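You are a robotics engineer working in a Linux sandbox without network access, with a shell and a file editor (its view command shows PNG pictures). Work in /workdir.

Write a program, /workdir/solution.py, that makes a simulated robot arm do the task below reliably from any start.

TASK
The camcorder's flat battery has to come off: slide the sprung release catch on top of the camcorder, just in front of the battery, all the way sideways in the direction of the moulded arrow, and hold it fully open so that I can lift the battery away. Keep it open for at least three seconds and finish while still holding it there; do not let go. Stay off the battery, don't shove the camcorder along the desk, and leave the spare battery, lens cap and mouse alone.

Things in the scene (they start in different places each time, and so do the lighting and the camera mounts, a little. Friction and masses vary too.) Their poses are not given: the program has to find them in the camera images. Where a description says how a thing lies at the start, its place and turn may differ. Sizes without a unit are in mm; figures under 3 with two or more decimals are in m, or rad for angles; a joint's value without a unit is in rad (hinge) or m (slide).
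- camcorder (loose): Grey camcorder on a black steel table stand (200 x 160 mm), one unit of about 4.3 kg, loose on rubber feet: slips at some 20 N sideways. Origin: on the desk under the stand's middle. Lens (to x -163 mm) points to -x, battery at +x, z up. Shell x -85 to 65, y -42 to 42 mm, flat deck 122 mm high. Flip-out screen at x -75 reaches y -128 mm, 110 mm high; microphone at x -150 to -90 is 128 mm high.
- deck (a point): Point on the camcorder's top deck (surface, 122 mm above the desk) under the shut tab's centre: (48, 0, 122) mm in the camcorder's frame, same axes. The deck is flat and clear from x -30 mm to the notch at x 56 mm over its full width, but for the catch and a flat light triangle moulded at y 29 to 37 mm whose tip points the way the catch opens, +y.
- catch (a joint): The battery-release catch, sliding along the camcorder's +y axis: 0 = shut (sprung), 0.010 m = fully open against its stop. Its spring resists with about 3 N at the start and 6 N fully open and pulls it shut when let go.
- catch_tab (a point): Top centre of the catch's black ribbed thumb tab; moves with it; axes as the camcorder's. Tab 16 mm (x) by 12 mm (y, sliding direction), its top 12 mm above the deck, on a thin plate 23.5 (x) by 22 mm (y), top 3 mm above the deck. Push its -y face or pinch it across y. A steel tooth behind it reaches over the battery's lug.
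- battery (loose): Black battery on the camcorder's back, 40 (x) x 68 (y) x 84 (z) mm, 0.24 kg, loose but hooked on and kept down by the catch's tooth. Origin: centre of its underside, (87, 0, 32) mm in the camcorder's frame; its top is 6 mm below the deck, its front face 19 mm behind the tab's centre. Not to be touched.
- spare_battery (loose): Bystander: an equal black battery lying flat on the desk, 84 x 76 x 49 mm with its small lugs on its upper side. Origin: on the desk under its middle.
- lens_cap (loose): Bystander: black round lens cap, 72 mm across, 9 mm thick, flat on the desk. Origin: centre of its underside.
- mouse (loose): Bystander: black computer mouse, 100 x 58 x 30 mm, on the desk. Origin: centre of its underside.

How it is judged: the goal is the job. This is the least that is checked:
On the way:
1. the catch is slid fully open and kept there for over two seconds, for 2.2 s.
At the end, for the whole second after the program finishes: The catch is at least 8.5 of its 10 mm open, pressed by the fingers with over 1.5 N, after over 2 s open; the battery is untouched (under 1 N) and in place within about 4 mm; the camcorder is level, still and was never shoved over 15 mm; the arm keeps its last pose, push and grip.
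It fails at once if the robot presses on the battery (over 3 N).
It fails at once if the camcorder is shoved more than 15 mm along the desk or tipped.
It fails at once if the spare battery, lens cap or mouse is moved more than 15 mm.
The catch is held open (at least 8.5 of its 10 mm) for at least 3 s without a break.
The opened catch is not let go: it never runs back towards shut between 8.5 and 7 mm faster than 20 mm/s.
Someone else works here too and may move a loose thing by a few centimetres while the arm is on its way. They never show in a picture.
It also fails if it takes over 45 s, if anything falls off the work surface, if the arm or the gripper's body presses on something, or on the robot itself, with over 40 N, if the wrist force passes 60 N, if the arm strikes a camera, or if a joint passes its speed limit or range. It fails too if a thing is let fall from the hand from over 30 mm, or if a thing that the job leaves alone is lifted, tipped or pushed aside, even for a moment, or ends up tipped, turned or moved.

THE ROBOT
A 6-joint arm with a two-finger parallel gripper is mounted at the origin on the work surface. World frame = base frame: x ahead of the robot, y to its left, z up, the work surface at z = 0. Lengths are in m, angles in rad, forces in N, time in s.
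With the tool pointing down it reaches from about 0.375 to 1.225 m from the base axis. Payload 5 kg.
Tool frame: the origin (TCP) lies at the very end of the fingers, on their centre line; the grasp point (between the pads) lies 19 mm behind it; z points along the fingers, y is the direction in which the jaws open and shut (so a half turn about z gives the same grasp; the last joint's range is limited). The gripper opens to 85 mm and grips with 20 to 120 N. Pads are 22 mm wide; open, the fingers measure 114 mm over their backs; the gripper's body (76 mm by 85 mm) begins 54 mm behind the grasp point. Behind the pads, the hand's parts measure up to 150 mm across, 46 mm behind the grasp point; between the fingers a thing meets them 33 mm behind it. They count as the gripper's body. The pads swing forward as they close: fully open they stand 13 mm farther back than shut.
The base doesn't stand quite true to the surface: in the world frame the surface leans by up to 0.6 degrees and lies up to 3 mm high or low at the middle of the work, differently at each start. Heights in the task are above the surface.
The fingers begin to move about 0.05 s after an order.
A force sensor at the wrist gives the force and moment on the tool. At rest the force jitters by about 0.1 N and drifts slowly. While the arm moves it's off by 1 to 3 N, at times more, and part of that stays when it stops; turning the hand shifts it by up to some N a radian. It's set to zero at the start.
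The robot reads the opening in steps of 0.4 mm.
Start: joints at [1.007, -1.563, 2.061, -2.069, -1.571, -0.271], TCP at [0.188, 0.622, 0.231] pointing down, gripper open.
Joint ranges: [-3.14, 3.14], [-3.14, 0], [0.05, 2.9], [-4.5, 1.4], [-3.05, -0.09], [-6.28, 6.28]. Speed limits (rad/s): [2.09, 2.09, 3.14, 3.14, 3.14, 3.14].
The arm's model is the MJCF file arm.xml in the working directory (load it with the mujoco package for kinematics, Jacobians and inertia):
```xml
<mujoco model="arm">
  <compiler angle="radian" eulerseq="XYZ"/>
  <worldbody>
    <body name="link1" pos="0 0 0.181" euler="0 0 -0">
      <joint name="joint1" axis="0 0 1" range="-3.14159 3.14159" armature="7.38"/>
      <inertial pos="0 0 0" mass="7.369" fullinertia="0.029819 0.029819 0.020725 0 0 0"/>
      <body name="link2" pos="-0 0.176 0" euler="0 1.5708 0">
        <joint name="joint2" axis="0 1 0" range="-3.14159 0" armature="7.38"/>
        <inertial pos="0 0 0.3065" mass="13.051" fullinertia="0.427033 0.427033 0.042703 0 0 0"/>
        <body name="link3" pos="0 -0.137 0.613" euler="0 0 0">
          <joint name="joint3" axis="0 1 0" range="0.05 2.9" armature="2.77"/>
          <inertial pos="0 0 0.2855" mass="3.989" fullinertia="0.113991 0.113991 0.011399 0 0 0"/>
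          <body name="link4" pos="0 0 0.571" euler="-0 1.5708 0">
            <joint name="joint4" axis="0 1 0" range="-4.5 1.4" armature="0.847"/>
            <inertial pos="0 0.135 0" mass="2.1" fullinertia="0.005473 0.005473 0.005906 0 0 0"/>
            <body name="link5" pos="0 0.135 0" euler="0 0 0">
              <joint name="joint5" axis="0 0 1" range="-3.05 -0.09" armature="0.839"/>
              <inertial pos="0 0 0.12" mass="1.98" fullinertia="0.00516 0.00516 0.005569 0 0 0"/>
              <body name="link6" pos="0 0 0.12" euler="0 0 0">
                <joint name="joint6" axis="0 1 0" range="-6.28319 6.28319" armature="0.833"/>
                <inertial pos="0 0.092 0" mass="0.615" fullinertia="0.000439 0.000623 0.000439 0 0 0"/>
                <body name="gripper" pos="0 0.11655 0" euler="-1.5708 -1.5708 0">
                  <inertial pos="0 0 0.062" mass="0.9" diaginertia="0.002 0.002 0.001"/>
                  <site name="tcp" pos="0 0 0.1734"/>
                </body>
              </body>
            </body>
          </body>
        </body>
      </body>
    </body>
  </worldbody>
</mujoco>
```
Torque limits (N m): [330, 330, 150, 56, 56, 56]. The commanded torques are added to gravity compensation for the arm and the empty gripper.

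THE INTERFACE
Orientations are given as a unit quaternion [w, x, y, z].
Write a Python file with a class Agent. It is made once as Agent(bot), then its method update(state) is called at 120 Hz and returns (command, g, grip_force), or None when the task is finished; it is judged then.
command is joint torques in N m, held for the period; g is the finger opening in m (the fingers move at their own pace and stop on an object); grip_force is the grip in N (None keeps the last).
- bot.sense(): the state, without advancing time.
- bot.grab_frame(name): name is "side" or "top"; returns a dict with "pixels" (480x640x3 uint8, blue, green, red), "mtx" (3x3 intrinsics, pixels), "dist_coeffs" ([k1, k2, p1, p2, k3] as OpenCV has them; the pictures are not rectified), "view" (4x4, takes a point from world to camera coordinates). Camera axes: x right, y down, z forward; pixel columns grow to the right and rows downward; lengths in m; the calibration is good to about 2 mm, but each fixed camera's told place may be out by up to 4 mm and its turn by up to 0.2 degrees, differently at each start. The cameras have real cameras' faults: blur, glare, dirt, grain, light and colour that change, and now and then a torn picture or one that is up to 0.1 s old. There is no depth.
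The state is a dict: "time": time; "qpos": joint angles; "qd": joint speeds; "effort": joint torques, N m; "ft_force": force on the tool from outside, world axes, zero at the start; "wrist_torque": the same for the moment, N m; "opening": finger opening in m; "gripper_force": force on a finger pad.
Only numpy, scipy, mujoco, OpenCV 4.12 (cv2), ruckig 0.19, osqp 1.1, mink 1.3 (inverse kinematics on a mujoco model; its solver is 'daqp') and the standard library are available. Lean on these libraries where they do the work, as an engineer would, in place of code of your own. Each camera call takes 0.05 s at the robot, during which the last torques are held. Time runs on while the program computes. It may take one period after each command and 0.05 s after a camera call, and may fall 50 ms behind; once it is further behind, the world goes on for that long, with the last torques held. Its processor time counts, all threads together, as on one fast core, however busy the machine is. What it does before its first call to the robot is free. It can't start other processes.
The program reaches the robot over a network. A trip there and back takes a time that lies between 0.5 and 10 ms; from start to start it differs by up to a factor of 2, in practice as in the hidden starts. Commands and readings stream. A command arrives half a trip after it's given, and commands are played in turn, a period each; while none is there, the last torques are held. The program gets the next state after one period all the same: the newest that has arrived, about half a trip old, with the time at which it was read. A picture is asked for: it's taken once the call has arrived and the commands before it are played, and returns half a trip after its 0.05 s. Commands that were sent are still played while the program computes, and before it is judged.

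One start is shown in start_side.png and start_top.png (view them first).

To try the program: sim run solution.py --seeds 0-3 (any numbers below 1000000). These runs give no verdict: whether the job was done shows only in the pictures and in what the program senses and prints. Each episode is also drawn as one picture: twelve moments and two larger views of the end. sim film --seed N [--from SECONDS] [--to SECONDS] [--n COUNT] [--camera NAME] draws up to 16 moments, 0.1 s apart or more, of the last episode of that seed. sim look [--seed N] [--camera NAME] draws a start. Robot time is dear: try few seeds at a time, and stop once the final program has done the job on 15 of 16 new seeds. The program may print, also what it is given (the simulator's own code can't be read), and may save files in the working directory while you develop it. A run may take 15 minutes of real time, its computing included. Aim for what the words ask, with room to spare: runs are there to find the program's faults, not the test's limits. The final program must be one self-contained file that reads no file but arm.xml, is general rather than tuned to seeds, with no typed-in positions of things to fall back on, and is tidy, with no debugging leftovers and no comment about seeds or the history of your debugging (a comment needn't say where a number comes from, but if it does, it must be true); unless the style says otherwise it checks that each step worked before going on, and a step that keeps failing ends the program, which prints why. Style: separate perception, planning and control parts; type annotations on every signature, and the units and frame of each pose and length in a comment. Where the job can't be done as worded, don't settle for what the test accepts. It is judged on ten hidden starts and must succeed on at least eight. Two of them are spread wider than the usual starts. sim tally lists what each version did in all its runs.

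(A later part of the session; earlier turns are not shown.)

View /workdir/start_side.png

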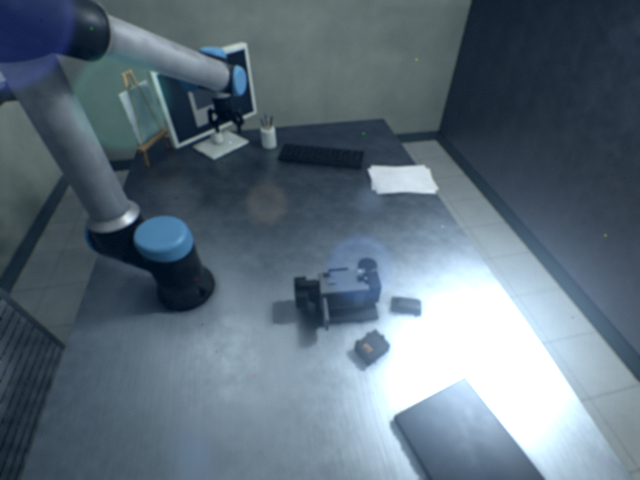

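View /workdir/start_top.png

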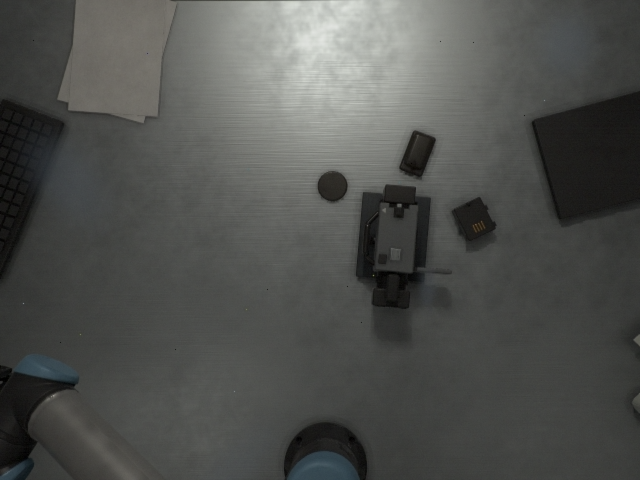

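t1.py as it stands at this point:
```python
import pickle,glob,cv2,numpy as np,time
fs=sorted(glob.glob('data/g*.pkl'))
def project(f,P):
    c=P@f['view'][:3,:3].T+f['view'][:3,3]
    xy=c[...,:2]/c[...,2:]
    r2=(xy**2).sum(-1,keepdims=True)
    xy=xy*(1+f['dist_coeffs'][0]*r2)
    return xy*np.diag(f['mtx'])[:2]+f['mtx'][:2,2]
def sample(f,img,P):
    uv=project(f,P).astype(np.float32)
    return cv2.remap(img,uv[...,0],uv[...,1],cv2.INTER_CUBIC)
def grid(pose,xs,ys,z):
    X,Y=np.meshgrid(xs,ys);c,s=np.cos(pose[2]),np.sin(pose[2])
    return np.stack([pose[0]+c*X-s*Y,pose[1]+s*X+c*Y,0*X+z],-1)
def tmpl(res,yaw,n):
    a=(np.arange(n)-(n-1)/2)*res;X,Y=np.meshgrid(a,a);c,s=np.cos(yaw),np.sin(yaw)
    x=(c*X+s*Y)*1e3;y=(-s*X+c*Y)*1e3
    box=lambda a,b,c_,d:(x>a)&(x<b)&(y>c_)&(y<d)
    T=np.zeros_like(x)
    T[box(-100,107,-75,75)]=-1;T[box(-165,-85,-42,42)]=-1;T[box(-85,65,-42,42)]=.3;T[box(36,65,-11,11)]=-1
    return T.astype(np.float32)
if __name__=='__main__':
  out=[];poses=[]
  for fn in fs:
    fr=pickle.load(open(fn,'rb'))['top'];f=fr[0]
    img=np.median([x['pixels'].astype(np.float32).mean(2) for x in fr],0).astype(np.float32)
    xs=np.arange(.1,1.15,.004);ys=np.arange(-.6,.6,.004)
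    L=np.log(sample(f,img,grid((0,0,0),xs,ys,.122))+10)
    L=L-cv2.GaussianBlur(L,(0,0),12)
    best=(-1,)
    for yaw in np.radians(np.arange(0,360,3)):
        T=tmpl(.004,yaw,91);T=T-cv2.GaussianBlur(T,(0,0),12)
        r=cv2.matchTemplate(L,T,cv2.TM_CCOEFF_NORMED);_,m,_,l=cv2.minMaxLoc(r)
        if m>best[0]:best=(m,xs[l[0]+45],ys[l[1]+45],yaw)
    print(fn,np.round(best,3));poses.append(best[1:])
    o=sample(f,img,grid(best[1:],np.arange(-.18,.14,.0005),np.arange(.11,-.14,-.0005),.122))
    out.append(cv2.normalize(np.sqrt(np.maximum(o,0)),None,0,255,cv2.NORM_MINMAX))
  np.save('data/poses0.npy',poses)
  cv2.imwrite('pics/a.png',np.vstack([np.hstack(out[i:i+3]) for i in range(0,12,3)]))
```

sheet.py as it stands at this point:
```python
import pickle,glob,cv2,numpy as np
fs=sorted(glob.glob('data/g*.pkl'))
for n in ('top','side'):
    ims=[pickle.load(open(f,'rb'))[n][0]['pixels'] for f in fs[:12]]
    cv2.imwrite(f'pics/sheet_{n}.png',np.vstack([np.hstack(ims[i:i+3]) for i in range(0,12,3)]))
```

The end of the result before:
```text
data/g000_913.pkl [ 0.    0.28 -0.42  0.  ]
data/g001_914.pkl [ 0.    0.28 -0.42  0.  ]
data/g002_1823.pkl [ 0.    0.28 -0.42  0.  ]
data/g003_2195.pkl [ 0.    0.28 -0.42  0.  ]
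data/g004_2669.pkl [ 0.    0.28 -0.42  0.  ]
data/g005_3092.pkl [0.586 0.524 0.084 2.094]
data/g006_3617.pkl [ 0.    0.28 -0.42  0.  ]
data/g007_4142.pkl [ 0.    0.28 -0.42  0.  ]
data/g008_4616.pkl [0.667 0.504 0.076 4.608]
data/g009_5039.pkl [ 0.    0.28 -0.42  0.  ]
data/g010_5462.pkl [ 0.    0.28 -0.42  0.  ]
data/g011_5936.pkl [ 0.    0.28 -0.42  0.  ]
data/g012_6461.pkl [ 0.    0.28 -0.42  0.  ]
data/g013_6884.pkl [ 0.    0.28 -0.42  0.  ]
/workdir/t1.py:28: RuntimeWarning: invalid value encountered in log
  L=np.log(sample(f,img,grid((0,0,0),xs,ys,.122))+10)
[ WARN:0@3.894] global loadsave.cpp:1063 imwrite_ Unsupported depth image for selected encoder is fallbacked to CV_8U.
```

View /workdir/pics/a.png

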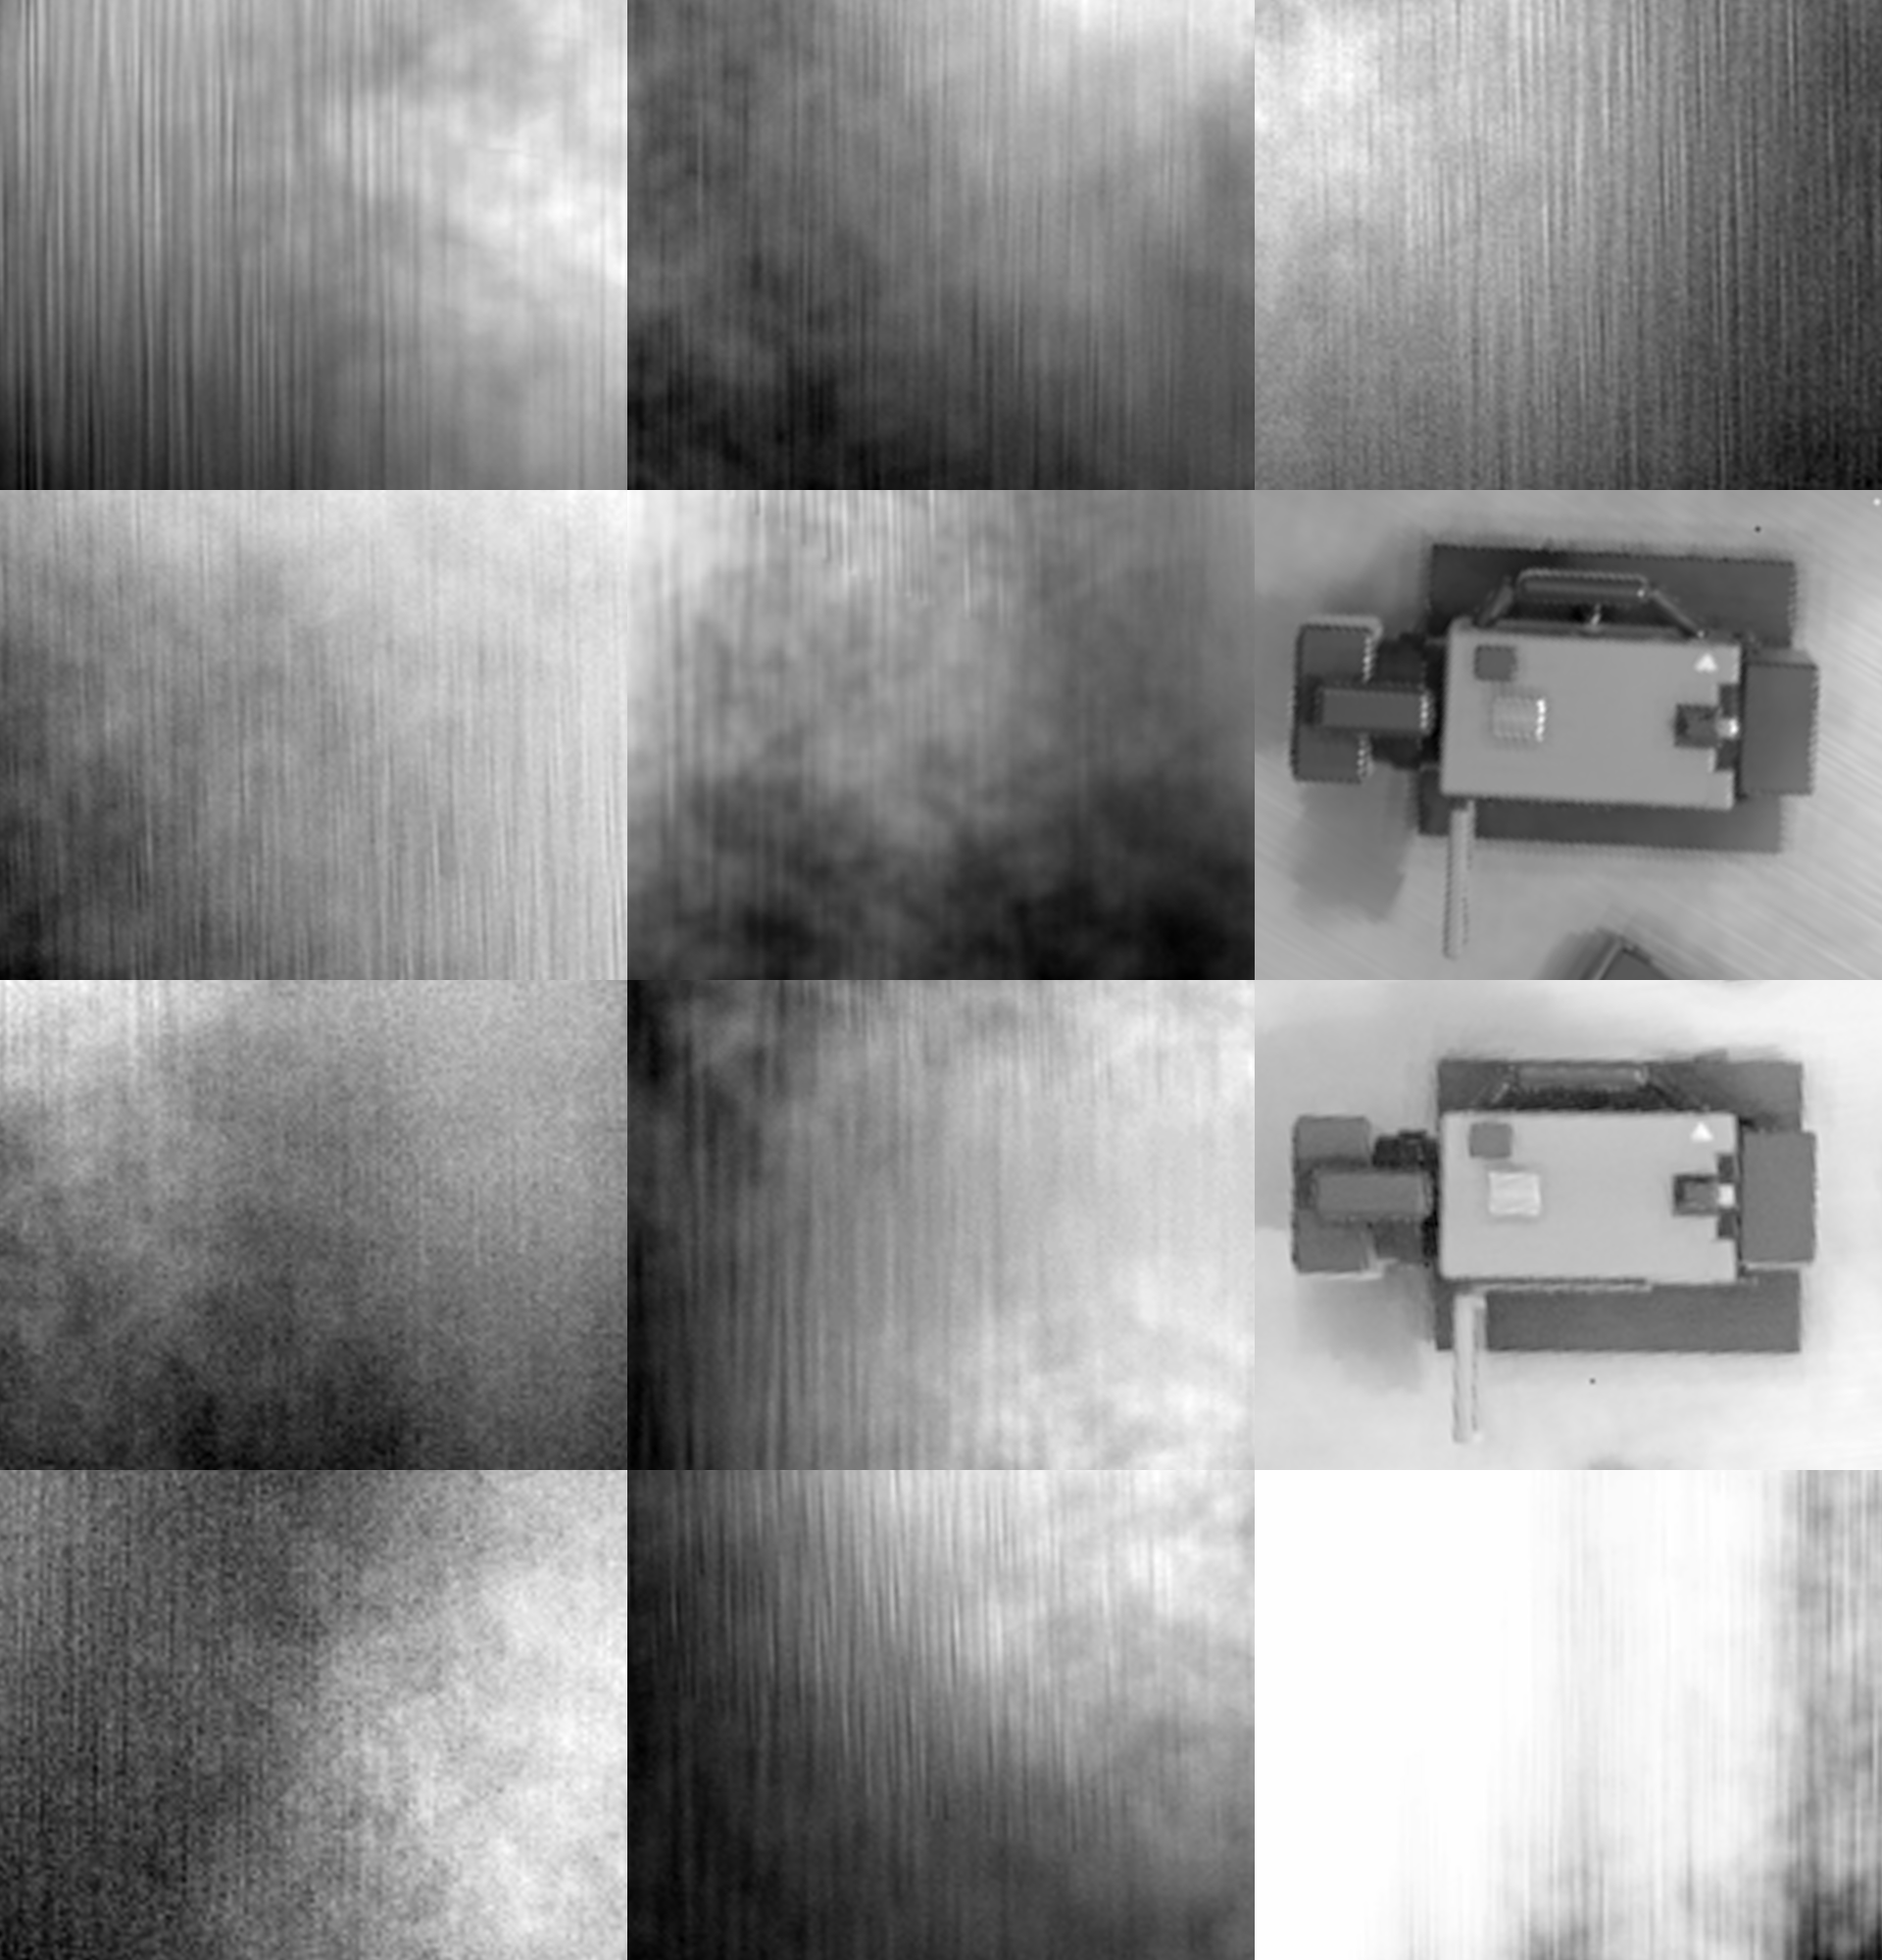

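```bash
cd /workdir; sed -i 's/cv2.INTER_CUBIC)/cv2.INTER_CUBIC,borderMode=cv2.BORDER_REPLICATE).clip(0)/' t1.py; python t1.py
```

View /workdir/pics/a.png

```text
data/g000_913.pkl [ 0.566  0.616 -0.028  4.712]
data/g001_914.pkl [0.612 0.596 0.2   4.869]
data/g002_1823.pkl [ 0.651  0.628 -0.204  1.885]
data/g003_2195.pkl [ 0.637  0.436 -0.02   0.89 ]
data/g004_2669.pkl [6.710e-01 5.000e-01 4.000e-03 5.445e+00]
data/g005_3092.pkl [0.586 0.524 0.084 2.094]
data/g006_3617.pkl [ 0.713  0.528 -0.004  0.157]
data/g007_4142.pkl [0.654 0.44  0.008 5.707]
data/g008_4616.pkl [0.667 0.504 0.076 4.608]
data/g009_5039.pkl [ 0.733  0.708 -0.028  3.194]
data/g010_5462.pkl [ 0.651  0.596 -0.044  4.608]
data/g011_5936.pkl [ 0.668  0.444 -0.06   5.969]
data/g012_6461.pkl [ 0.597  0.648 -0.088  1.99 ]
data/g013_6884.pkl [0.554 0.672 0.1   2.775]
[ WARN:0@3.931] global loadsave.cpp:1063 imwrite_ Unsupported depth image for selected encoder is fallbacked to CV_8U.
```

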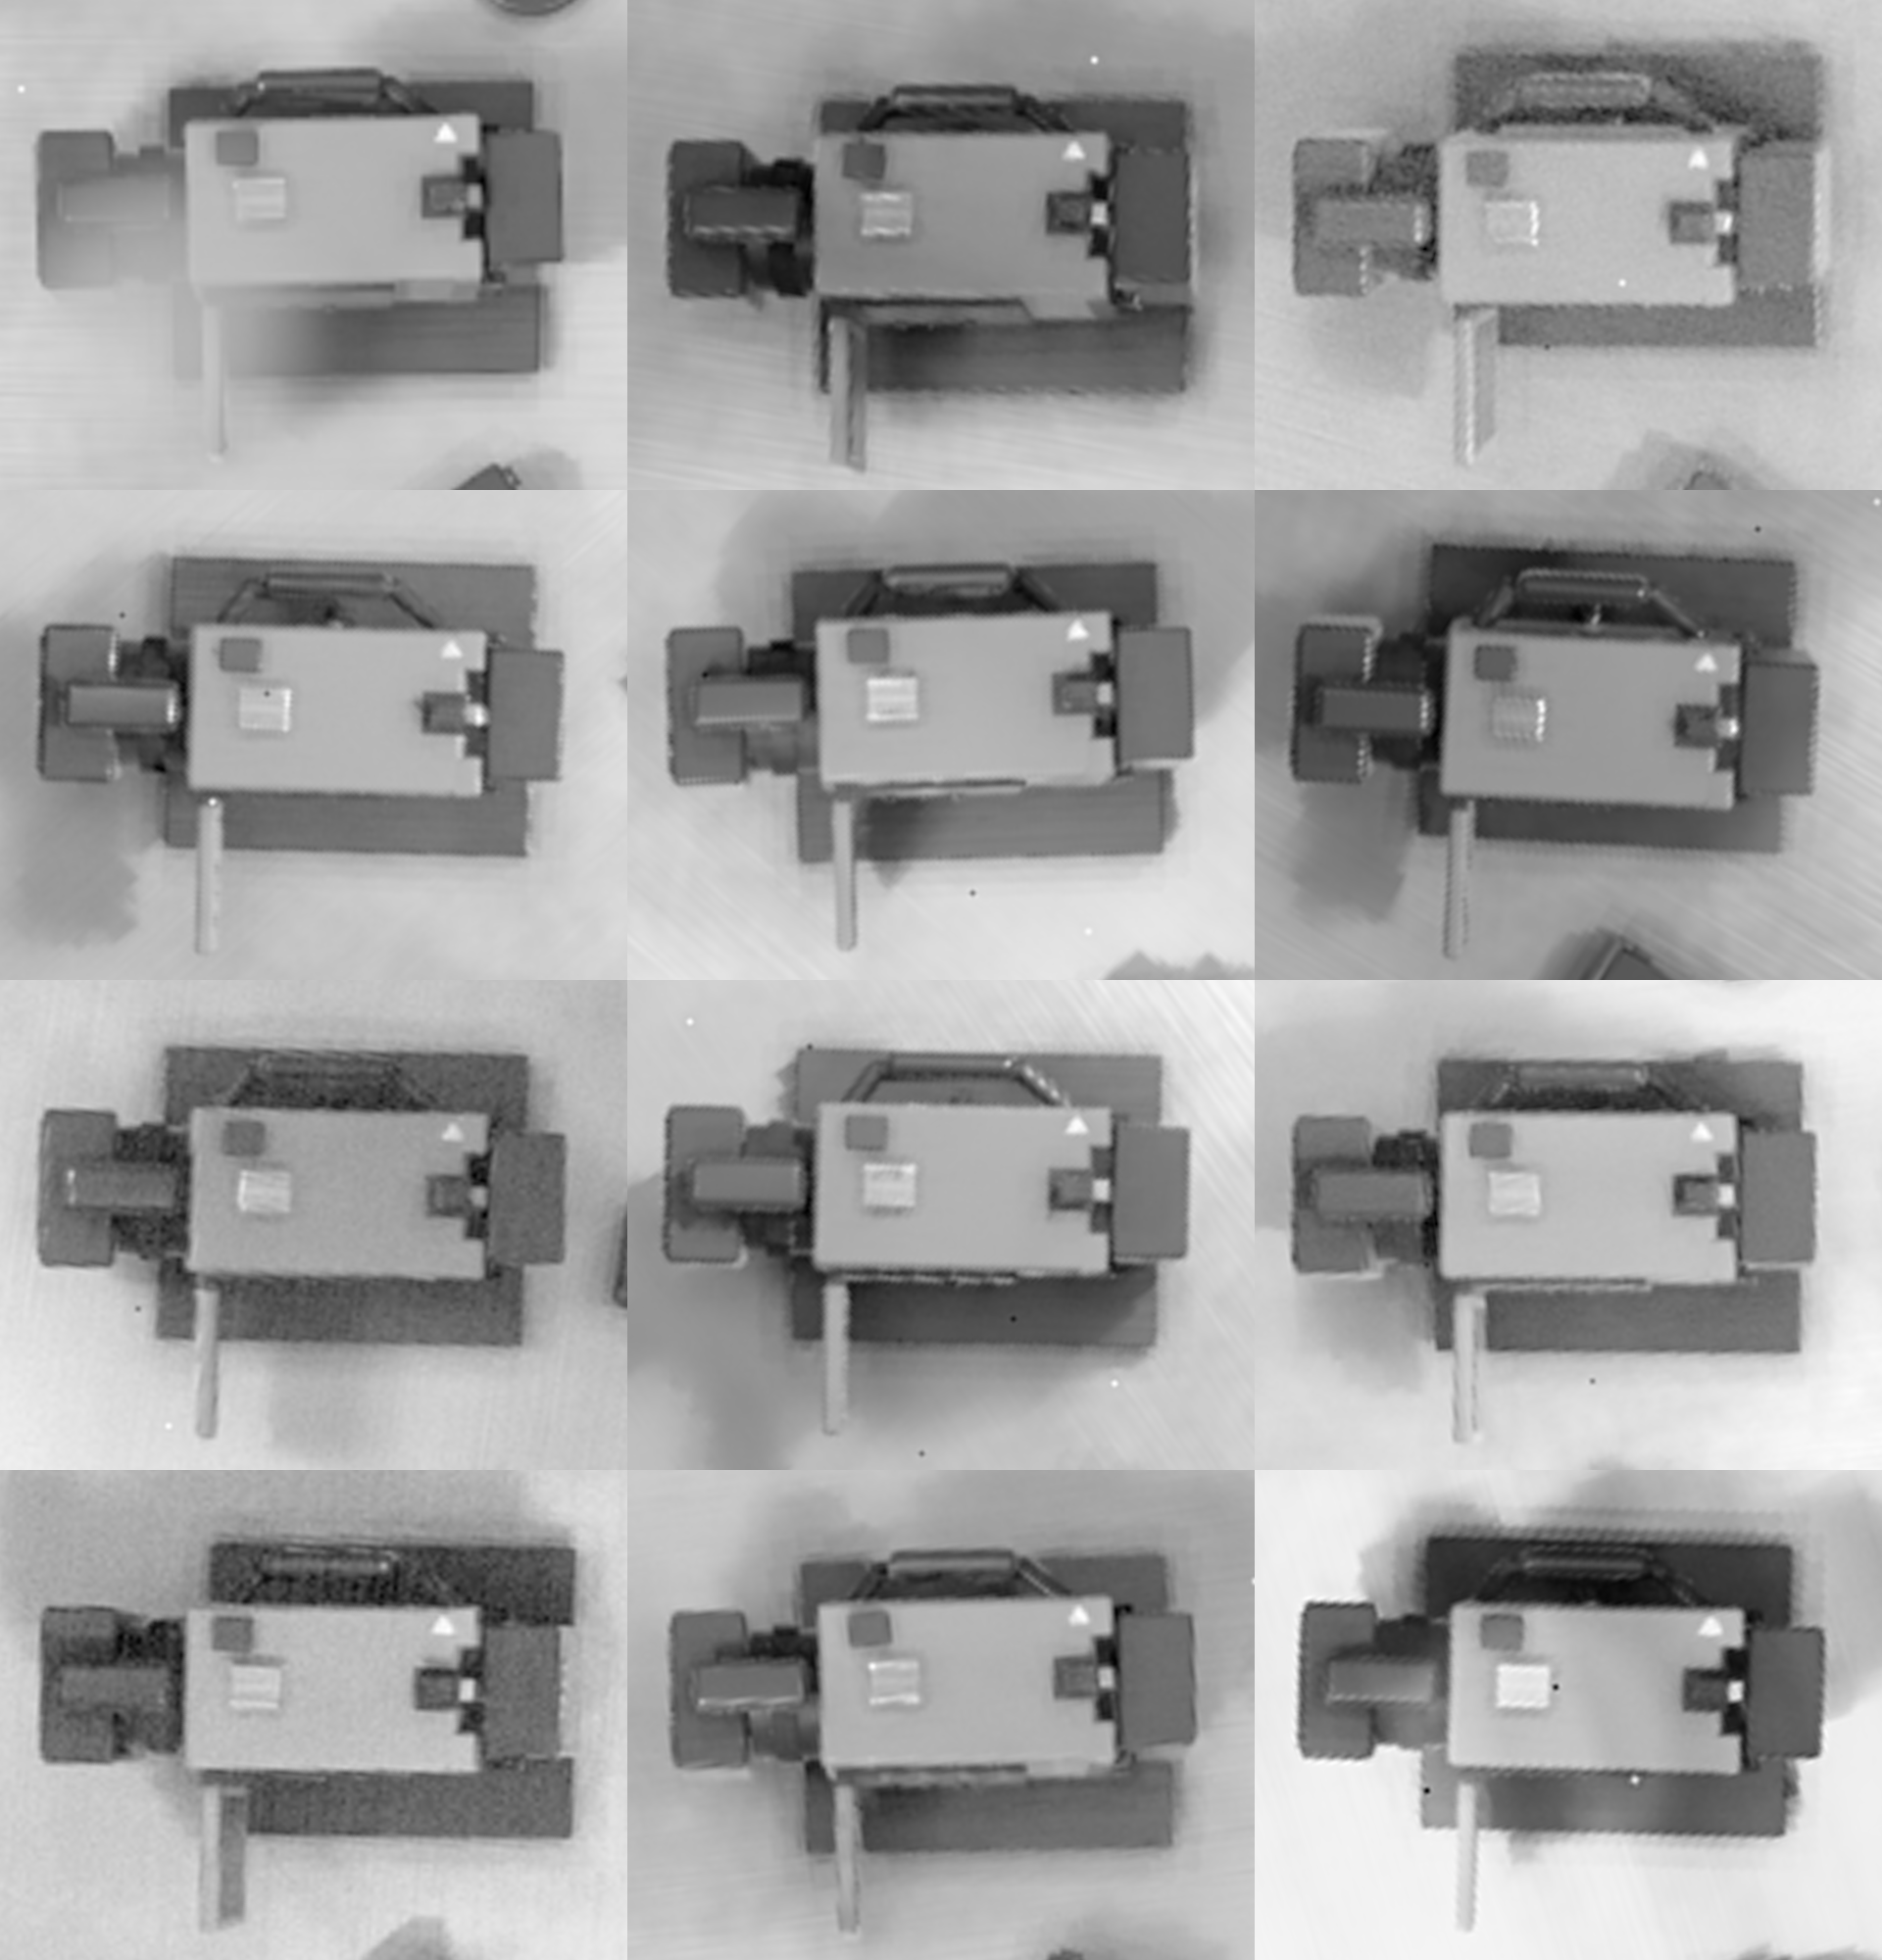

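```bash
cd /workdir; cat > solution.py <<'E'
"""Slide the camcorder's battery catch open with the shut fingertips and hold it there.

Units: m, rad, N and s, unless a name or a comment says mm.
Frames: "world" is the robot's base frame. "Camcorder" has its origin on the desk under the
stand's middle, +x towards the battery, +y the way the catch opens and z up.
"""
from __future__ import annotations

from dataclasses import dataclass
from typing import Any, Callable, Generator, Optional

import cv2
import mink
import mujoco
import numpy as np
from ruckig import InputParameter, Result, Ruckig, Trajectory

Array = np.ndarray
State = dict[str, Any]
Frame = dict[str, Array]

PERIOD = 1 / 120  # s

# Camcorder frame, m.
DECK_HEIGHT = 0.122
TAB_CENTRE_X = 0.048
TAB_HALF_LENGTH = 0.008  # along x
TAB_HALF_WIDTH = 0.006  # along y
CATCH_TRAVEL = 0.010  # along +y


class StepFailed(Exception):
    """A step did not work; the message says why."""


@dataclass(frozen=True)
class Placement:
    """The camcorder frame in the world frame: origin x and y in m, yaw in rad."""

    x: float
    y: float
    yaw: float

    def axis(self, index: int) -> Array:
        """The camcorder's x (0), y (1) or z (2) axis as a unit vector in the world frame."""
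        c, s = np.cos(self.yaw), np.sin(self.yaw)
        return np.array([[c, s, 0.0], [-s, c, 0.0], [0.0, 0.0, 1.0]])[index]

    def to_world(self, x: Any, y: Any, z: Any) -> Array:
        """Camcorder coordinates (m; scalars or arrays) as world points, shape (..., 3), m."""
        c, s = np.cos(self.yaw), np.sin(self.yaw)
        return np.stack(np.broadcast_arrays(self.x + c * x - s * y, self.y + s * x + c * y, z), -1)

    def to_local(self, point: Array) -> Array:
        """A world point (m) in the camcorder frame, m."""
        return np.array([self.axis(i) @ (point - [self.x, self.y, 0.0]) for i in range(3)])


# ---------------------------------------------------------------------------- perception

# The camcorder from above, painted in this order: x0, x1, y0, y1 (mm, camcorder frame) and
# shade relative to the desk (negative is darker).
LOOKS = (
    (-94, 94, -75, 75, -0.8),  # stand, which looks smaller from the deck's height
    (-125, -85, -30, 30, -1.0),  # lens barrel
    (-163, -125, -39, 39, -0.8),  # lens hood
    (65, 107, -34, 34, -0.8),  # battery
    (-80, -70, -128, -42, 0.0),  # screen
    (-85, 65, -42, 42, 0.0),  # deck
    (-70, -50, 17, 35, -0.6),  # dark button
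    (-62, -37, -11, 11, 0.3),  # accessory shoe
    (56, 65, -21, 21, -1.0),  # notch
    (36, 58, -11, 11, -0.8),  # catch
    (58, 65, -5, 5, 0.0),  # steel tooth
    (45, 51, 29, 35, 0.7),  # arrow
)
E
cat > t2.py <<'E'
from t1 import *
from solution import LOOKS
poses=np.load('data/poses0.npy')
xs=np.arange(-.1,.12,.001);ys=np.arange(-.055,.0551,.001)
X,Y=np.meshgrid(np.arange(-100,120,.25)-.375,np.arange(-55,56,.25)-.375)
T=np.zeros(X.shape,np.float32)
for a,b,c,d,v in LOOKS:T[(X>a)&(X<b)&(Y>c)&(Y<d)]=v
T=cv2.resize(T,None,fx=.25,fy=.25,interpolation=cv2.INTER_AREA)
acc=[]
for fn,p in zip(fs,poses):
    fr=pickle.load(open(fn,'rb'))['top'];f=fr[0]
    img=np.median([x['pixels'].astype(np.float32).mean(2) for x in fr],0).astype(np.float32)
    I=np.log(10+sample(f,img,grid(p,xs,ys,.122)))
    m=np.zeros(T.shape,np.uint8);m[8:-8,8:-45]=1
    t=time.process_time()
    cc,W=cv2.findTransformECC(T,I,np.eye(2,3,dtype=np.float32),cv2.MOTION_EUCLIDEAN,(3,40,1e-4),m,5)
    o=(W@[100,55,1]-[100,55])*1e-3;c,s=np.cos(p[2]),np.sin(p[2])
    p2=(p[0]+c*o[0]-s*o[1],p[1]+s*o[0]+c*o[1],p[2]+np.arctan2(W[1,0],W[0,0]))
    print(round(cc,3),np.round(o*1e3,1),np.degrees(p2[2]-p[2]).round(2),time.process_time()-t)
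    I=np.log(10+sample(f,img,grid(p2,np.arange(-.17,.12,.0002),np.arange(.09,-.135,-.0002),.122)))
    acc.append(I-I.mean())
A=cv2.cvtColor(cv2.normalize(np.mean(acc,0),None,0,255,cv2.NORM_MINMAX).astype(np.uint8),cv2.COLOR_GRAY2BGR)
for a,b,c,d,v in LOOKS:cv2.rectangle(A,((a+170)*5,(90-c)*5),((b+170)*5,(90-d)*5),(0,0,255),1)
cv2.imwrite('pics/a.png',A)
E
python t2.py
```

View /workdir/pics/a.png

```text
0.794 [-1.   8.2] 0.8 0.00753718400000003
0.877 [-0.4  0.7] -0.11 0.033214356
0.894 [-1.1 -3. ] 0.13 0.011220599000000053
0.932 [ 1.8 -2.6] -1.58 0.004444243000000014
0.872 [1.6 3.9] 1.37 0.006609459000000317
0.92 [ 1.3 -7.9] -2.9 0.007652087999999946
0.951 [1.6 1.1] -1.47 0.0040647570000000854
0.919 [0.7 4.5] -1.44 0.007742169999999771
0.917 [-0.2 -0.1] -0.39 0.0031093250000000516
0.927 [-1.6 -1.9] -0.69 0.004016483999999654
0.896 [2.7 2.3] 1.07 0.006172503999999801
0.895 [ 3.1 -1.8] -1.41 0.0077003790000000905
0.843 [ 0.5 -5. ] -0.94 0.03390236500000032
0.921 [ 0.1 -6.4] -1.73 0.007616638000000009
```

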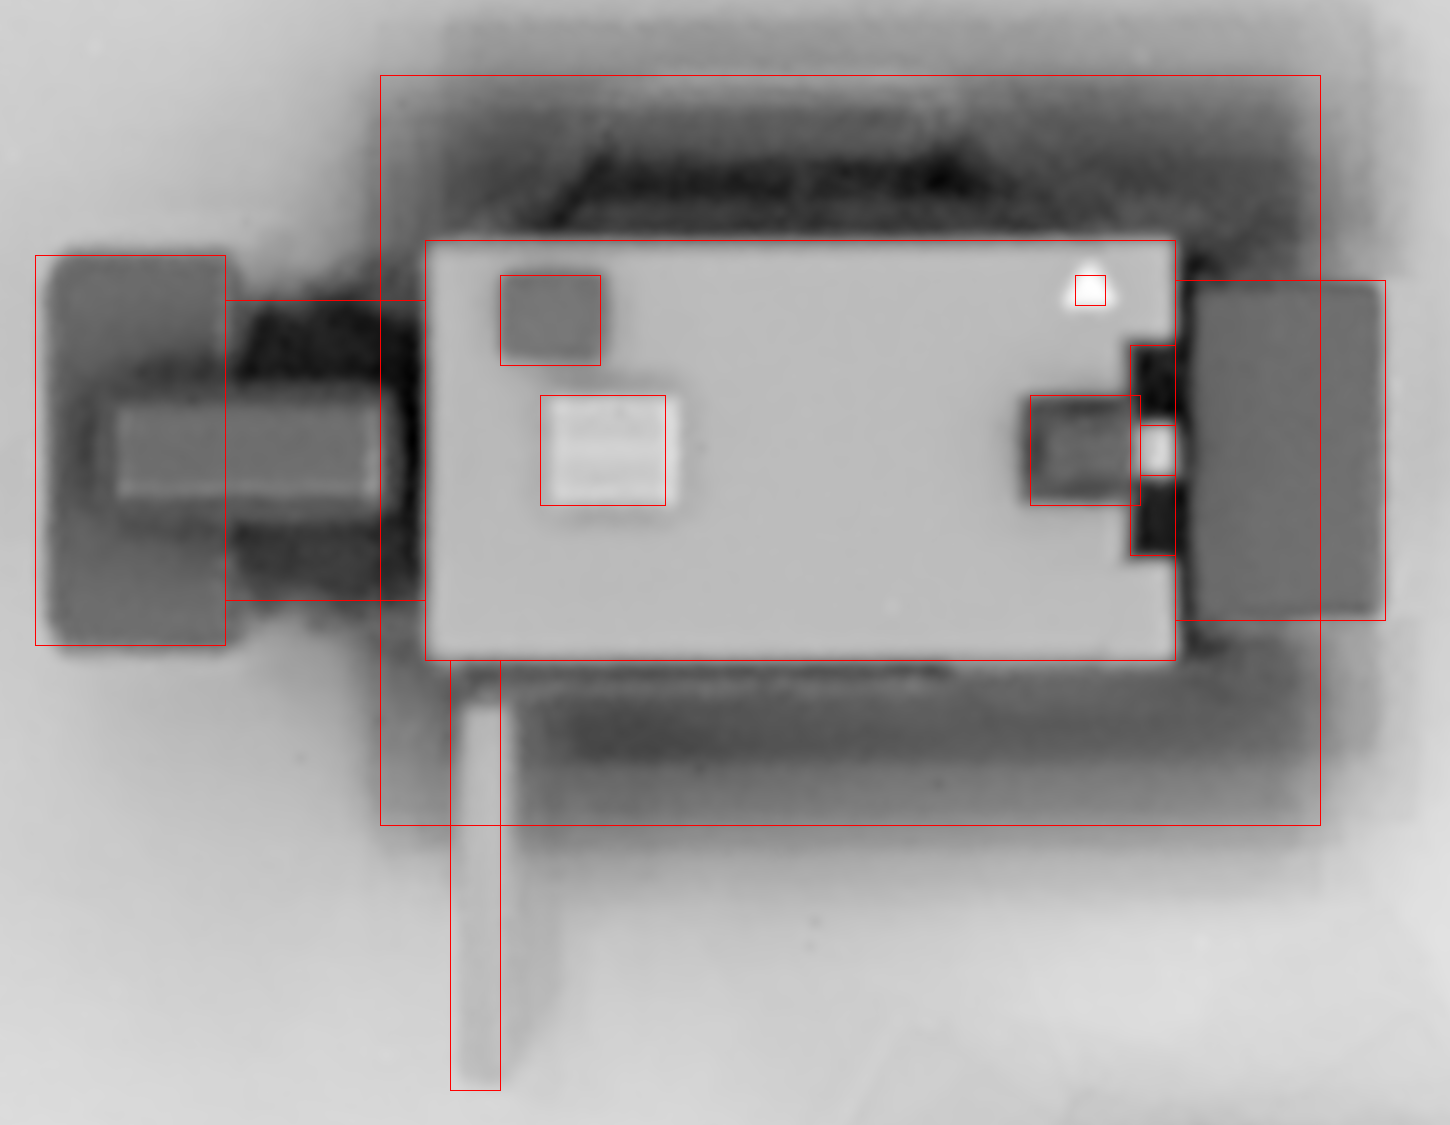

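```bash
cd /workdir; python - <<'E'
s=open('solution.py').read()
s=s[:s.index('# ---------------------------------------------------------------------------- perception')]
s+='''# ---------------------------------------------------------------------------- perception

# The camcorder from above, painted in this order: x0, x1, y0, y1 (mm, camcorder frame) and
# log brightness relative to the desk.
LOOKS = (
    (-94, 94, -75, 75, -0.7),  # stand, which looks smaller at the deck's height
    (-125, -85, -30, 30, -1.0),  # lens barrel
    (-161, -124, -39, 39, -0.7),  # lens hood
    (65, 107, -34, 34, -0.7),  # battery
    (-78, -68, -127, -50, 0.0),  # screen
    (-85, 65, -42, 42, 0.0),  # deck
    (-70, -50, 17, 35, -0.55),  # dark button
    (-60, -35, -11, 11, 0.3),  # accessory shoe
    (56, 65, -21, 21, -1.1),  # notch
    (35, 58, -11, 11, -0.75),  # catch
    (58, 65, -5, 5, 0.1),  # steel tooth
    (44, 52, 29, 35, 0.6),  # arrow
)
SEARCH_AREA = (0.10, 1.25, -0.70, 0.70)  # x0, x1, y0, y1; world frame, m
MIN_FIT = 0.65  # least correlation between the deck's picture and its model

Sphere = tuple[Array, float]  # centre (world frame) and radius, m


@dataclass(frozen=True)
class Grid:
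    """A raster in the plane of the deck: bounds and cell size in m, in a given frame."""

    x0: float
    x1: float
    y0: float
    y1: float
    cell: float

    def points(self, frame: Placement) -> Array:
        """Cell centres in the world frame, shape (rows along y, columns along x, 3), m."""
        xs = np.arange(self.x0, self.x1 + self.cell / 2, self.cell)
        ys = np.arange(self.y0, self.y1 + self.cell / 2, self.cell)
        return frame.to_world(*np.meshgrid(xs, ys), DECK_HEIGHT)


WORLD = Placement(0.0, 0.0, 0.0)
DECK_GRID = Grid(-0.105, 0.085, -0.062, 0.062, 0.001)
BODY_GRID = Grid(-0.180, 0.125, -0.140, 0.100, 0.002)


def high_pass(image: Array, weight: Array, sigma: float) -> Array:
    """The image less its local mean (sigma in cells), zero where the weight is zero."""
    mean = cv2.GaussianBlur(image * weight, (0, 0), sigma)
    return (image - mean / (cv2.GaussianBlur(weight, (0, 0), sigma) + 1e-6)) * weight


def paint_camcorder(grid: Grid, frame: Placement) -> Array:
    """The expected log brightness on a grid whose frame is given in the camcorder's."""
    points_mm = grid.points(frame) * 1000
    x, y, cell = points_mm[..., 0], points_mm[..., 1], grid.cell * 1000
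    image = np.zeros(x.shape)
    for x0, x1, y0, y1, shade in LOOKS:
        cover = np.clip(np.minimum(x - x0, x1 - x) / cell + 0.5, 0, 1)
        cover *= np.clip(np.minimum(y - y0, y1 - y) / cell + 0.5, 0, 1)
        image += cover * (shade - image)
    return image.astype(np.float32)


def project(frame: Frame, points: Array) -> Array:
    """World points (..., 3; m) as pixel positions (..., 2) in a camera frame."""
    camera = points @ frame["view"][:3, :3].T + frame["view"][:3, 3]
    x, y = camera[..., 0] / camera[..., 2], camera[..., 1] / camera[..., 2]
    k1, k2, p1, p2, k3 = frame["dist_coeffs"]
    r2 = x * x + y * y
    radial = 1 + r2 * (k1 + r2 * (k2 + r2 * k3))
    distorted = np.stack([x * radial + 2 * p1 * x * y + p2 * (r2 + 2 * x * x),
                          y * radial + 2 * p2 * x * y + p1 * (r2 + 2 * y * y)], -1)
    return distorted * np.diag(frame["mtx"])[:2] + frame["mtx"][:2, 2]


def unhidden(frame: Frame, arm: list[Sphere]) -> Array:
    """A picture-sized mask: 0 where the arm may be in the way, else 1."""
    mask = np.ones(frame["pixels"].shape[:2], np.float32)
    for centre, radius in arm:
        depth = frame["view"][2] @ np.append(centre, 1.0)
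        column, row = np.rint(project(frame, centre))
        cv2.circle(mask, (int(column), int(row)), round(radius * frame["mtx"][0, 0] / depth), 0, -1)
    return mask


class TopView:
    """The median of several top-camera pictures, which drops torn ones and damps grain."""

    def __init__(self, frames: list[Frame], arm: list[Sphere]) -> None:
        self.frame = frames[-1]
        greys = np.stack([cv2.cvtColor(f["pixels"], cv2.COLOR_BGR2GRAY) for f in frames])
        self.shade = np.log(np.sort(greys, axis=0)[len(frames) // 2].astype(np.float32) + 10)
        self.mask = unhidden(self.frame, arm)

    def rectify(self, grid: Grid, frame: Placement) -> tuple[Array, Array]:
        """Log brightness and visibility (0 or 1) on a grid laid out in the given frame."""
        pixels = project(self.frame, grid.points(frame)).astype(np.float32)
        shade = cv2.remap(self.shade, pixels, None, cv2.INTER_LINEAR,
                          borderMode=cv2.BORDER_REPLICATE)
        return shade, cv2.remap(self.mask, pixels, None, cv2.INTER_NEAREST)


class CamcorderFinder:
    """Finds the camcorder by matching a painted model to the rectified top view."""

    CELL = 0.005  # m, of the coarse search
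    REACH = 0.18  # m, half the size of a coarse template
    COARSE_SIGMA = 8.0  # cells
    FINE_SIGMA = 12.0  # cells

    def __init__(self) -> None:
        patch = Grid(-self.REACH, self.REACH, -self.REACH, self.REACH, self.CELL)
        self.templates = []
        for yaw in np.radians(np.arange(-180, 180, 6)):
            image = paint_camcorder(patch, Placement(0.0, 0.0, -yaw))
            self.templates.append((yaw, high_pass(image, np.ones_like(image), self.COARSE_SIGMA)))
        deck = paint_camcorder(DECK_GRID, WORLD)
        self.deck = high_pass(deck, np.ones_like(deck), self.FINE_SIGMA)

    def locate(self, view: TopView) -> Optional[Placement]:
        """The camcorder's placement, or None if nothing in view fits the model."""
        fit, placement = max((self._refine(view, guess) for guess in self._guesses(view)),
                             key=lambda result: result[0])
        return placement if fit >= MIN_FIT else None

    def _guesses(self, view: TopView) -> list[Placement]:
        """The best few coarse matches over the whole work area."""
        area = Grid(*SEARCH_AREA, self.CELL)
        image = high_pass(*view.rectify(area, WORLD), self.COARSE_SIGMA)
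        matches = []
        for yaw, template in self.templates:
            scores = cv2.matchTemplate(image, template, cv2.TM_CCORR)
            _, score, _, (column, row) = cv2.minMaxLoc(scores)
            matches.append((score, Placement(area.x0 + self.REACH + column * self.CELL,
                                             area.y0 + self.REACH + row * self.CELL, yaw)))
        matches.sort(key=lambda match: -match[0])
        return [placement for _, placement in matches[:4]]

    def _refine(self, view: TopView, guess: Placement) -> tuple[float, Placement]:
        """Align the deck's model with the picture; returns their correlation and the result."""
        origin = np.array([-DECK_GRID.x0, -DECK_GRID.y0]) / DECK_GRID.cell
        fit = 0.0
        for blur in (11, 5):
            shade, visible = view.rectify(DECK_GRID, guess)
            mask = np.zeros(shade.shape, np.uint8)
            mask[10:-10, 10:-10] = visible[10:-10, 10:-10]
            try:
                fit, warp = cv2.findTransformECC(
                    self.deck, high_pass(shade, visible, self.FINE_SIGMA),
                    np.eye(2, 3, dtype=np.float32), cv2.MOTION_EUCLIDEAN,
                    (cv2.TERM_CRITERIA_COUNT | cv2.TERM_CRITERIA_EPS, 25, 1e-4), mask, blur)
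            except cv2.error:
                return 0.0, guess
            shift = (warp @ np.append(origin, 1.0) - origin) * DECK_GRID.cell
            x, y, _ = guess.to_world(shift[0], shift[1], 0.0)
            guess = Placement(x, y, guess.yaw + float(np.arctan2(warp[1, 0], warp[0, 0])))
        return fit, guess


def likeness(before: TopView, now: TopView, camcorder: Placement) -> float:
    """Correlation of the camcorder's fine detail in two views; low if it has been moved."""
    (first, seen_first), (second, seen_second) = (
        view.rectify(BODY_GRID, camcorder) for view in (before, now))
    outline = (paint_camcorder(BODY_GRID, WORLD) != 0).astype(np.float32)
    weight = seen_first * seen_second * cv2.dilate(outline, np.ones((9, 9)))
    a, b = (high_pass(cv2.GaussianBlur(shade, (0, 0), 1.0), weight, 3.0)
            for shade in (first, second))
    return float((a * b).sum() / (np.linalg.norm(a) * np.linalg.norm(b) + 1e-9))


# ------------------------------------------------------------------------------- control

# A tool pose is an array (x, y, z, yaw): the TCP in the world frame (m), pointing straight
# down, with the tool's x axis at yaw (rad) from the world's.


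class Kinematics:
    """Forward and inverse kinematics and dynamics of the arm."""

    def __init__(self) -> None:
        self.model = mujoco.MjModel.from_xml_path("arm.xml")
        self.model.opt.gravity[:] = 0  # the robot compensates for gravity itself
        self.data = mujoco.MjData(self.model)
        self.configuration = mink.Configuration(self.model)
        self.task = mink.FrameTask("tcp", "site", position_cost=1.0, orientation_cost=0.5)
        self.limits = [mink.ConfigurationLimit(self.model)]

    def forward(self, q: Array) -> Array:
        """The tool pose at the joint angles q (rad)."""
        self.data.qpos[:] = q
        mujoco.mj_kinematics(self.model, self.data)
        tcp = self.data.site("tcp")
        return np.append(tcp.xpos, np.arctan2(tcp.xmat[3], tcp.xmat[0]))

    def inverse(self, pose: Array, q: Array, iterations: int = 2) -> Array:
        """The joint angles (rad) near q that give the tool pose."""
        turn = mink.SO3(np.array([0.0, np.cos(pose[3] / 2), np.sin(pose[3] / 2), 0.0]))
        self.task.set_target(mink.SE3.from_rotation_and_translation(turn, pose[:3]))
        self.configuration.update(q)
        for _ in range(iterations):
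            step = mink.solve_ik(self.configuration, [self.task], 1.0, "daqp", damping=1e-9,
                                 limits=self.limits)
            self.configuration.integrate_inplace(step, 1.0)
        return self.configuration.q

    def torque(self, q: Array, qd: Array, qdd: Array) -> Array:
        """Joint torques (N m) for the given motion, without gravity and friction."""
        self.data.qpos[:], self.data.qvel[:], self.data.qacc[:] = q, qd, qdd
        mujoco.mj_inverse(self.model, self.data)
        return self.data.qfrc_inverse.copy()

    def spheres(self, q: Array) -> list[Sphere]:
        """Spheres that cover the arm and the hand at the joint angles q (rad)."""
        tcp = self.forward(q)[:3]
        at = {name: self.data.body(name).xpos.copy()
              for name in ("link2", "link3", "link4", "link5", "link6", "gripper")}
        across = self.data.body("link2").xmat.reshape(3, 3)[:, 1]
        jaws = self.data.site("tcp").xmat.reshape(3, 3)[:, 1]
        knuckles = tcp + 0.45 * (at["gripper"] - tcp)
        capsules = ((at["link2"], at["link3"] + 0.137 * across, 0.085),
                    (at["link3"], at["link4"], 0.060),
                    (at["link4"], at["link5"], 0.062),
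                    (at["link5"], at["link6"], 0.062),
                    (at["link6"], tcp, 0.055),
                    (knuckles - 0.04 * jaws, knuckles + 0.04 * jaws, 0.040))
        return [(centre, radius) for start, end, radius in capsules
                for centre in np.linspace(start, end, 2 + int(np.linalg.norm(end - start) / 0.025))]


class Servo:
    """Computed-torque PID control of the joints along a stream of tool poses."""

    KP, KD, KI = 600.0, 40.0, 3000.0  # 1/s^2, 1/s, 1/s^3
    MAX_BIAS = np.array([25.0, 25.0, 15.0, 6.0, 6.0, 6.0])  # N m, of the integral term
    MAX_TORQUE = np.array([150.0, 150.0, 80.0, 30.0, 30.0, 30.0])  # N m

    def __init__(self, kinematics: Kinematics, q: Array) -> None:
        self.kinematics = kinematics
        self.q = q.copy()  # reference, rad
        self.qd = np.zeros(6)  # reference, rad/s
        self.bias = np.zeros(6)  # N m

    def command(self, pose: Array, state: State) -> Array:
        """Joint torques (N m) for this period, given its tool pose."""
        q = self.kinematics.inverse(pose, self.q)
        qd = (q - self.q) / PERIOD
        qdd = (qd - self.qd) / PERIOD
        error, rate_error = self.q - state["qpos"], self.qd - state["qd"]
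        self.q, self.qd = q, qd
        self.bias += self.kinematics.torque(q, np.zeros(6), self.KI * PERIOD * error)
        self.bias = np.clip(self.bias, -self.MAX_BIAS, self.MAX_BIAS)
        torque = self.kinematics.torque(q, qd, qdd + self.KP * error + self.KD * rate_error)
        return np.clip(torque + self.bias, -self.MAX_TORQUE, self.MAX_TORQUE)
'''
open('solution.py','w').write(s)
E
cat > t3.py <<'E'
import pickle,glob,time,numpy as np,cv2
from solution import *
cv2.setNumThreads(1)
K=Kinematics();q=np.array([1.007,-1.563,2.061,-2.069,-1.571,-0.271]);print(K.forward(q),K.inverse(K.forward(q),q))
F=CamcorderFinder()
for fn in sorted(glob.glob('data/g*.pkl')):
    fr=pickle.load(open(fn,'rb'))['top'];t=time.process_time()
    v=TopView(fr[:3],K.spheres(q));r=[F._refine(v,g) for g in F._guesses(v)]
    b=max(r,key=lambda x:x[0])
    print([round(x[0],2) for x in r],np.round([b[1].x,b[1].y,b[1].yaw],4),round(time.process_time()-t,3))
E
python t3.py
cat > exp1.py <<'E'
exec(open('solution.py').read())
import pickle,time,os
class Agent:
    def __init__(s,bot):
        s.K=Kinematics();s.F=CamcorderFinder();s.bot=bot;s.st=bot.sense();s.sv=Servo(s.K,s.st['qpos']);s.pose=s.K.forward(s.st['qpos']);s.g=s.run();s.log=[];s.pics=[];s.ph=0
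    def move(s,goal,v,a,stop=None):
        i=InputParameter(4);i.current_position=list(s.pose);i.target_position=list(goal);i.max_velocity=[v]*3+[1.5];i.max_acceleration=[a]*3+[3];i.max_jerk=[a*8]*3+[20]
        tr=Trajectory(4);Ruckig(4).calculate(i,tr);s.ph+=1
        for t in np.arange(PERIOD,tr.duration+PERIOD,PERIOD):
            s.pose=np.array(tr.at_time(min(t,tr.duration))[0]);yield
            if stop and stop():return
    def wait(s,t):
        s.ph+=1
        for _ in range(int(t*120)):yield
    def look(s):
        fr=[s.bot.grab_frame('top') for _ in range(3)];s.pics.append((fr,s.st['qpos']))
        return TopView(fr,s.K.spheres(s.st['qpos']))
    def run(s):
        v0=s.look();c=s.F.locate(v0);print(c)
        yaw=s.pose[3]+(c.yaw-s.pose[3]+np.pi/2)%np.pi-np.pi/2
        P=lambda x,y,z:np.append(c.to_world(x,y,z),yaw)
        yield from s.move(P(0,0,.2)+[-.03,.2,0,0],.4,.8);yield from s.wait(.4)
        v1=s.look();c=s.F.locate(v1);print(c)
        yield from s.move(P(0.005,0,.16),.3,.6);yield from s.wait(.4)
        v2=s.look();print(likeness(v1,v2,c));yield from s.wait(.4)
        yield from s.move(P(0.005,0,.136),.1,.3);yield from s.wait(.4)
        f0=s.st['ft_force']
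        yield from s.move(P(0.005,0,.114),.01,.1,lambda:(s.st['ft_force']-f0)[2]>5)
        z=s.K.forward(s.st['qpos'])[2];print('deck',z)
        yield from s.move(P(0.005,0,z+.0055),.03,.2);yield from s.wait(.4)
        f0=s.st['ft_force']
        yield from s.move(P(0.045,0,z+.0055),.012,.1,lambda:-(s.st['ft_force']-f0)@c.axis(0)>5)
        x=c.to_local(s.K.forward(s.st['qpos'])[:3])[0];print('x',x)
        yield from s.move(P(x-.004,0,z+.0055),.03,.2)
        yield from s.move(P(x-.004,-.03,z+.0055),.05,.2)
        yield from s.move(P(x+.017,-.03,z+.0055),.05,.2);yield from s.wait(.4)
        f0=s.st['ft_force']
        yield from s.move(P(x+.017,.012,z+.0055),.008,.1,lambda:-(s.st['ft_force']-f0)@c.axis(1)>11)
        yield from s.wait(3)
        pickle.dump((s.log,s.pics,c),open(f'data/e{int(time.time())}.pkl','wb'))
    def update(s,st):
        s.st=st
        try:next(s.g)
        except StopIteration:return None
        tau=s.sv.command(s.pose,st)
        s.log.append(dict(st,pose=s.pose,tau=tau,qr=s.sv.q,qdr=s.sv.qd,tcp=s.K.forward(st['qpos']),ph=s.ph,bias=s.sv.bias.copy()))
        return tau,0.0,60.
E
python - <<'E'
s=open('/workdir/exp1.py').read().split('\n',1)[1]
open('/workdir/run1.py','w').write(open('/workdir/solution.py').read()+s)
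E
sim run run1.py --seeds 0
```

```text
[0.18777208 0.62247777 0.23130384 1.27800367] [ 1.0069041  -1.56295509  2.06090744 -2.06875504 -1.57079279 -0.2710959 ]
[0.79, 0.79, 0.79, 0.8] [ 0.6243 -0.0278 -1.5503] 0.102
[0.82, 0.82, 0.82, 0.82] [ 0.5965  0.2005 -1.4141] 0.11
[0.8, 0.8, 0.8, 0.8] [ 0.6308 -0.2043  1.8779] 0.109
[0.89, 0.89, 0.89, 0.89] [ 0.4389 -0.0201  0.8604] 0.097
[0.84, 0.84, 0.84, 0.84] [ 0.5043  0.0054 -0.8103] 0.091
[0.88, 0.88, 0.88, 0.88] [0.53   0.0888 2.038 ] 0.094
[0.91, 0.91, 0.91, 0.91] [ 0.5296 -0.0026  0.1325] 0.09
[0.88, 0.88, 0.88, 0.88] [ 0.4428  0.0112 -0.5993] 0.093
[0.87, 0.87, 0.87, 0.87] [ 0.5041  0.0762 -1.6811] 0.097
[0.88, 0.88, 0.88, 0.88] [ 0.7093 -0.0265 -3.1005] 0.091
[0.85, 0.85, 0.85, 0.85] [ 0.5979 -0.047  -1.6537] 0.096
[0.91, 0.91, 0.91, 0.91] [ 0.447  -0.0623 -0.3384] 0.091
[0.79, 0.79, 0.79, 0.79] [ 0.6532 -0.085   1.9729] 0.099
[0.83, 0.83, 0.83, 0.83] [0.6742 0.1063 2.7441] 0.103
seed 0: ran (20.52 s)
  peaks (forces smoothed over 0.04 s; joint_speed as a share of its limit): {'wrist_N': 15.86, 'joint_speed': 0.46}
  printed:
    Placement(x=np.float64(0.6242919227307248), y=np.float64(-0.027752826115250675), yaw=np.float64(-1.5503021146387035))
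    Placement(x=np.float64(0.6244421963131165), y=np.float64(-0.027828589305880048), yaw=np.float64(-1.5537695876290112))
    0.9907518029212952
    deck 0.12451537013454114
    x 0.03129685978201211
seed 0 drawn, picture: /workdir/pics/film_15_0.png
1 run
```

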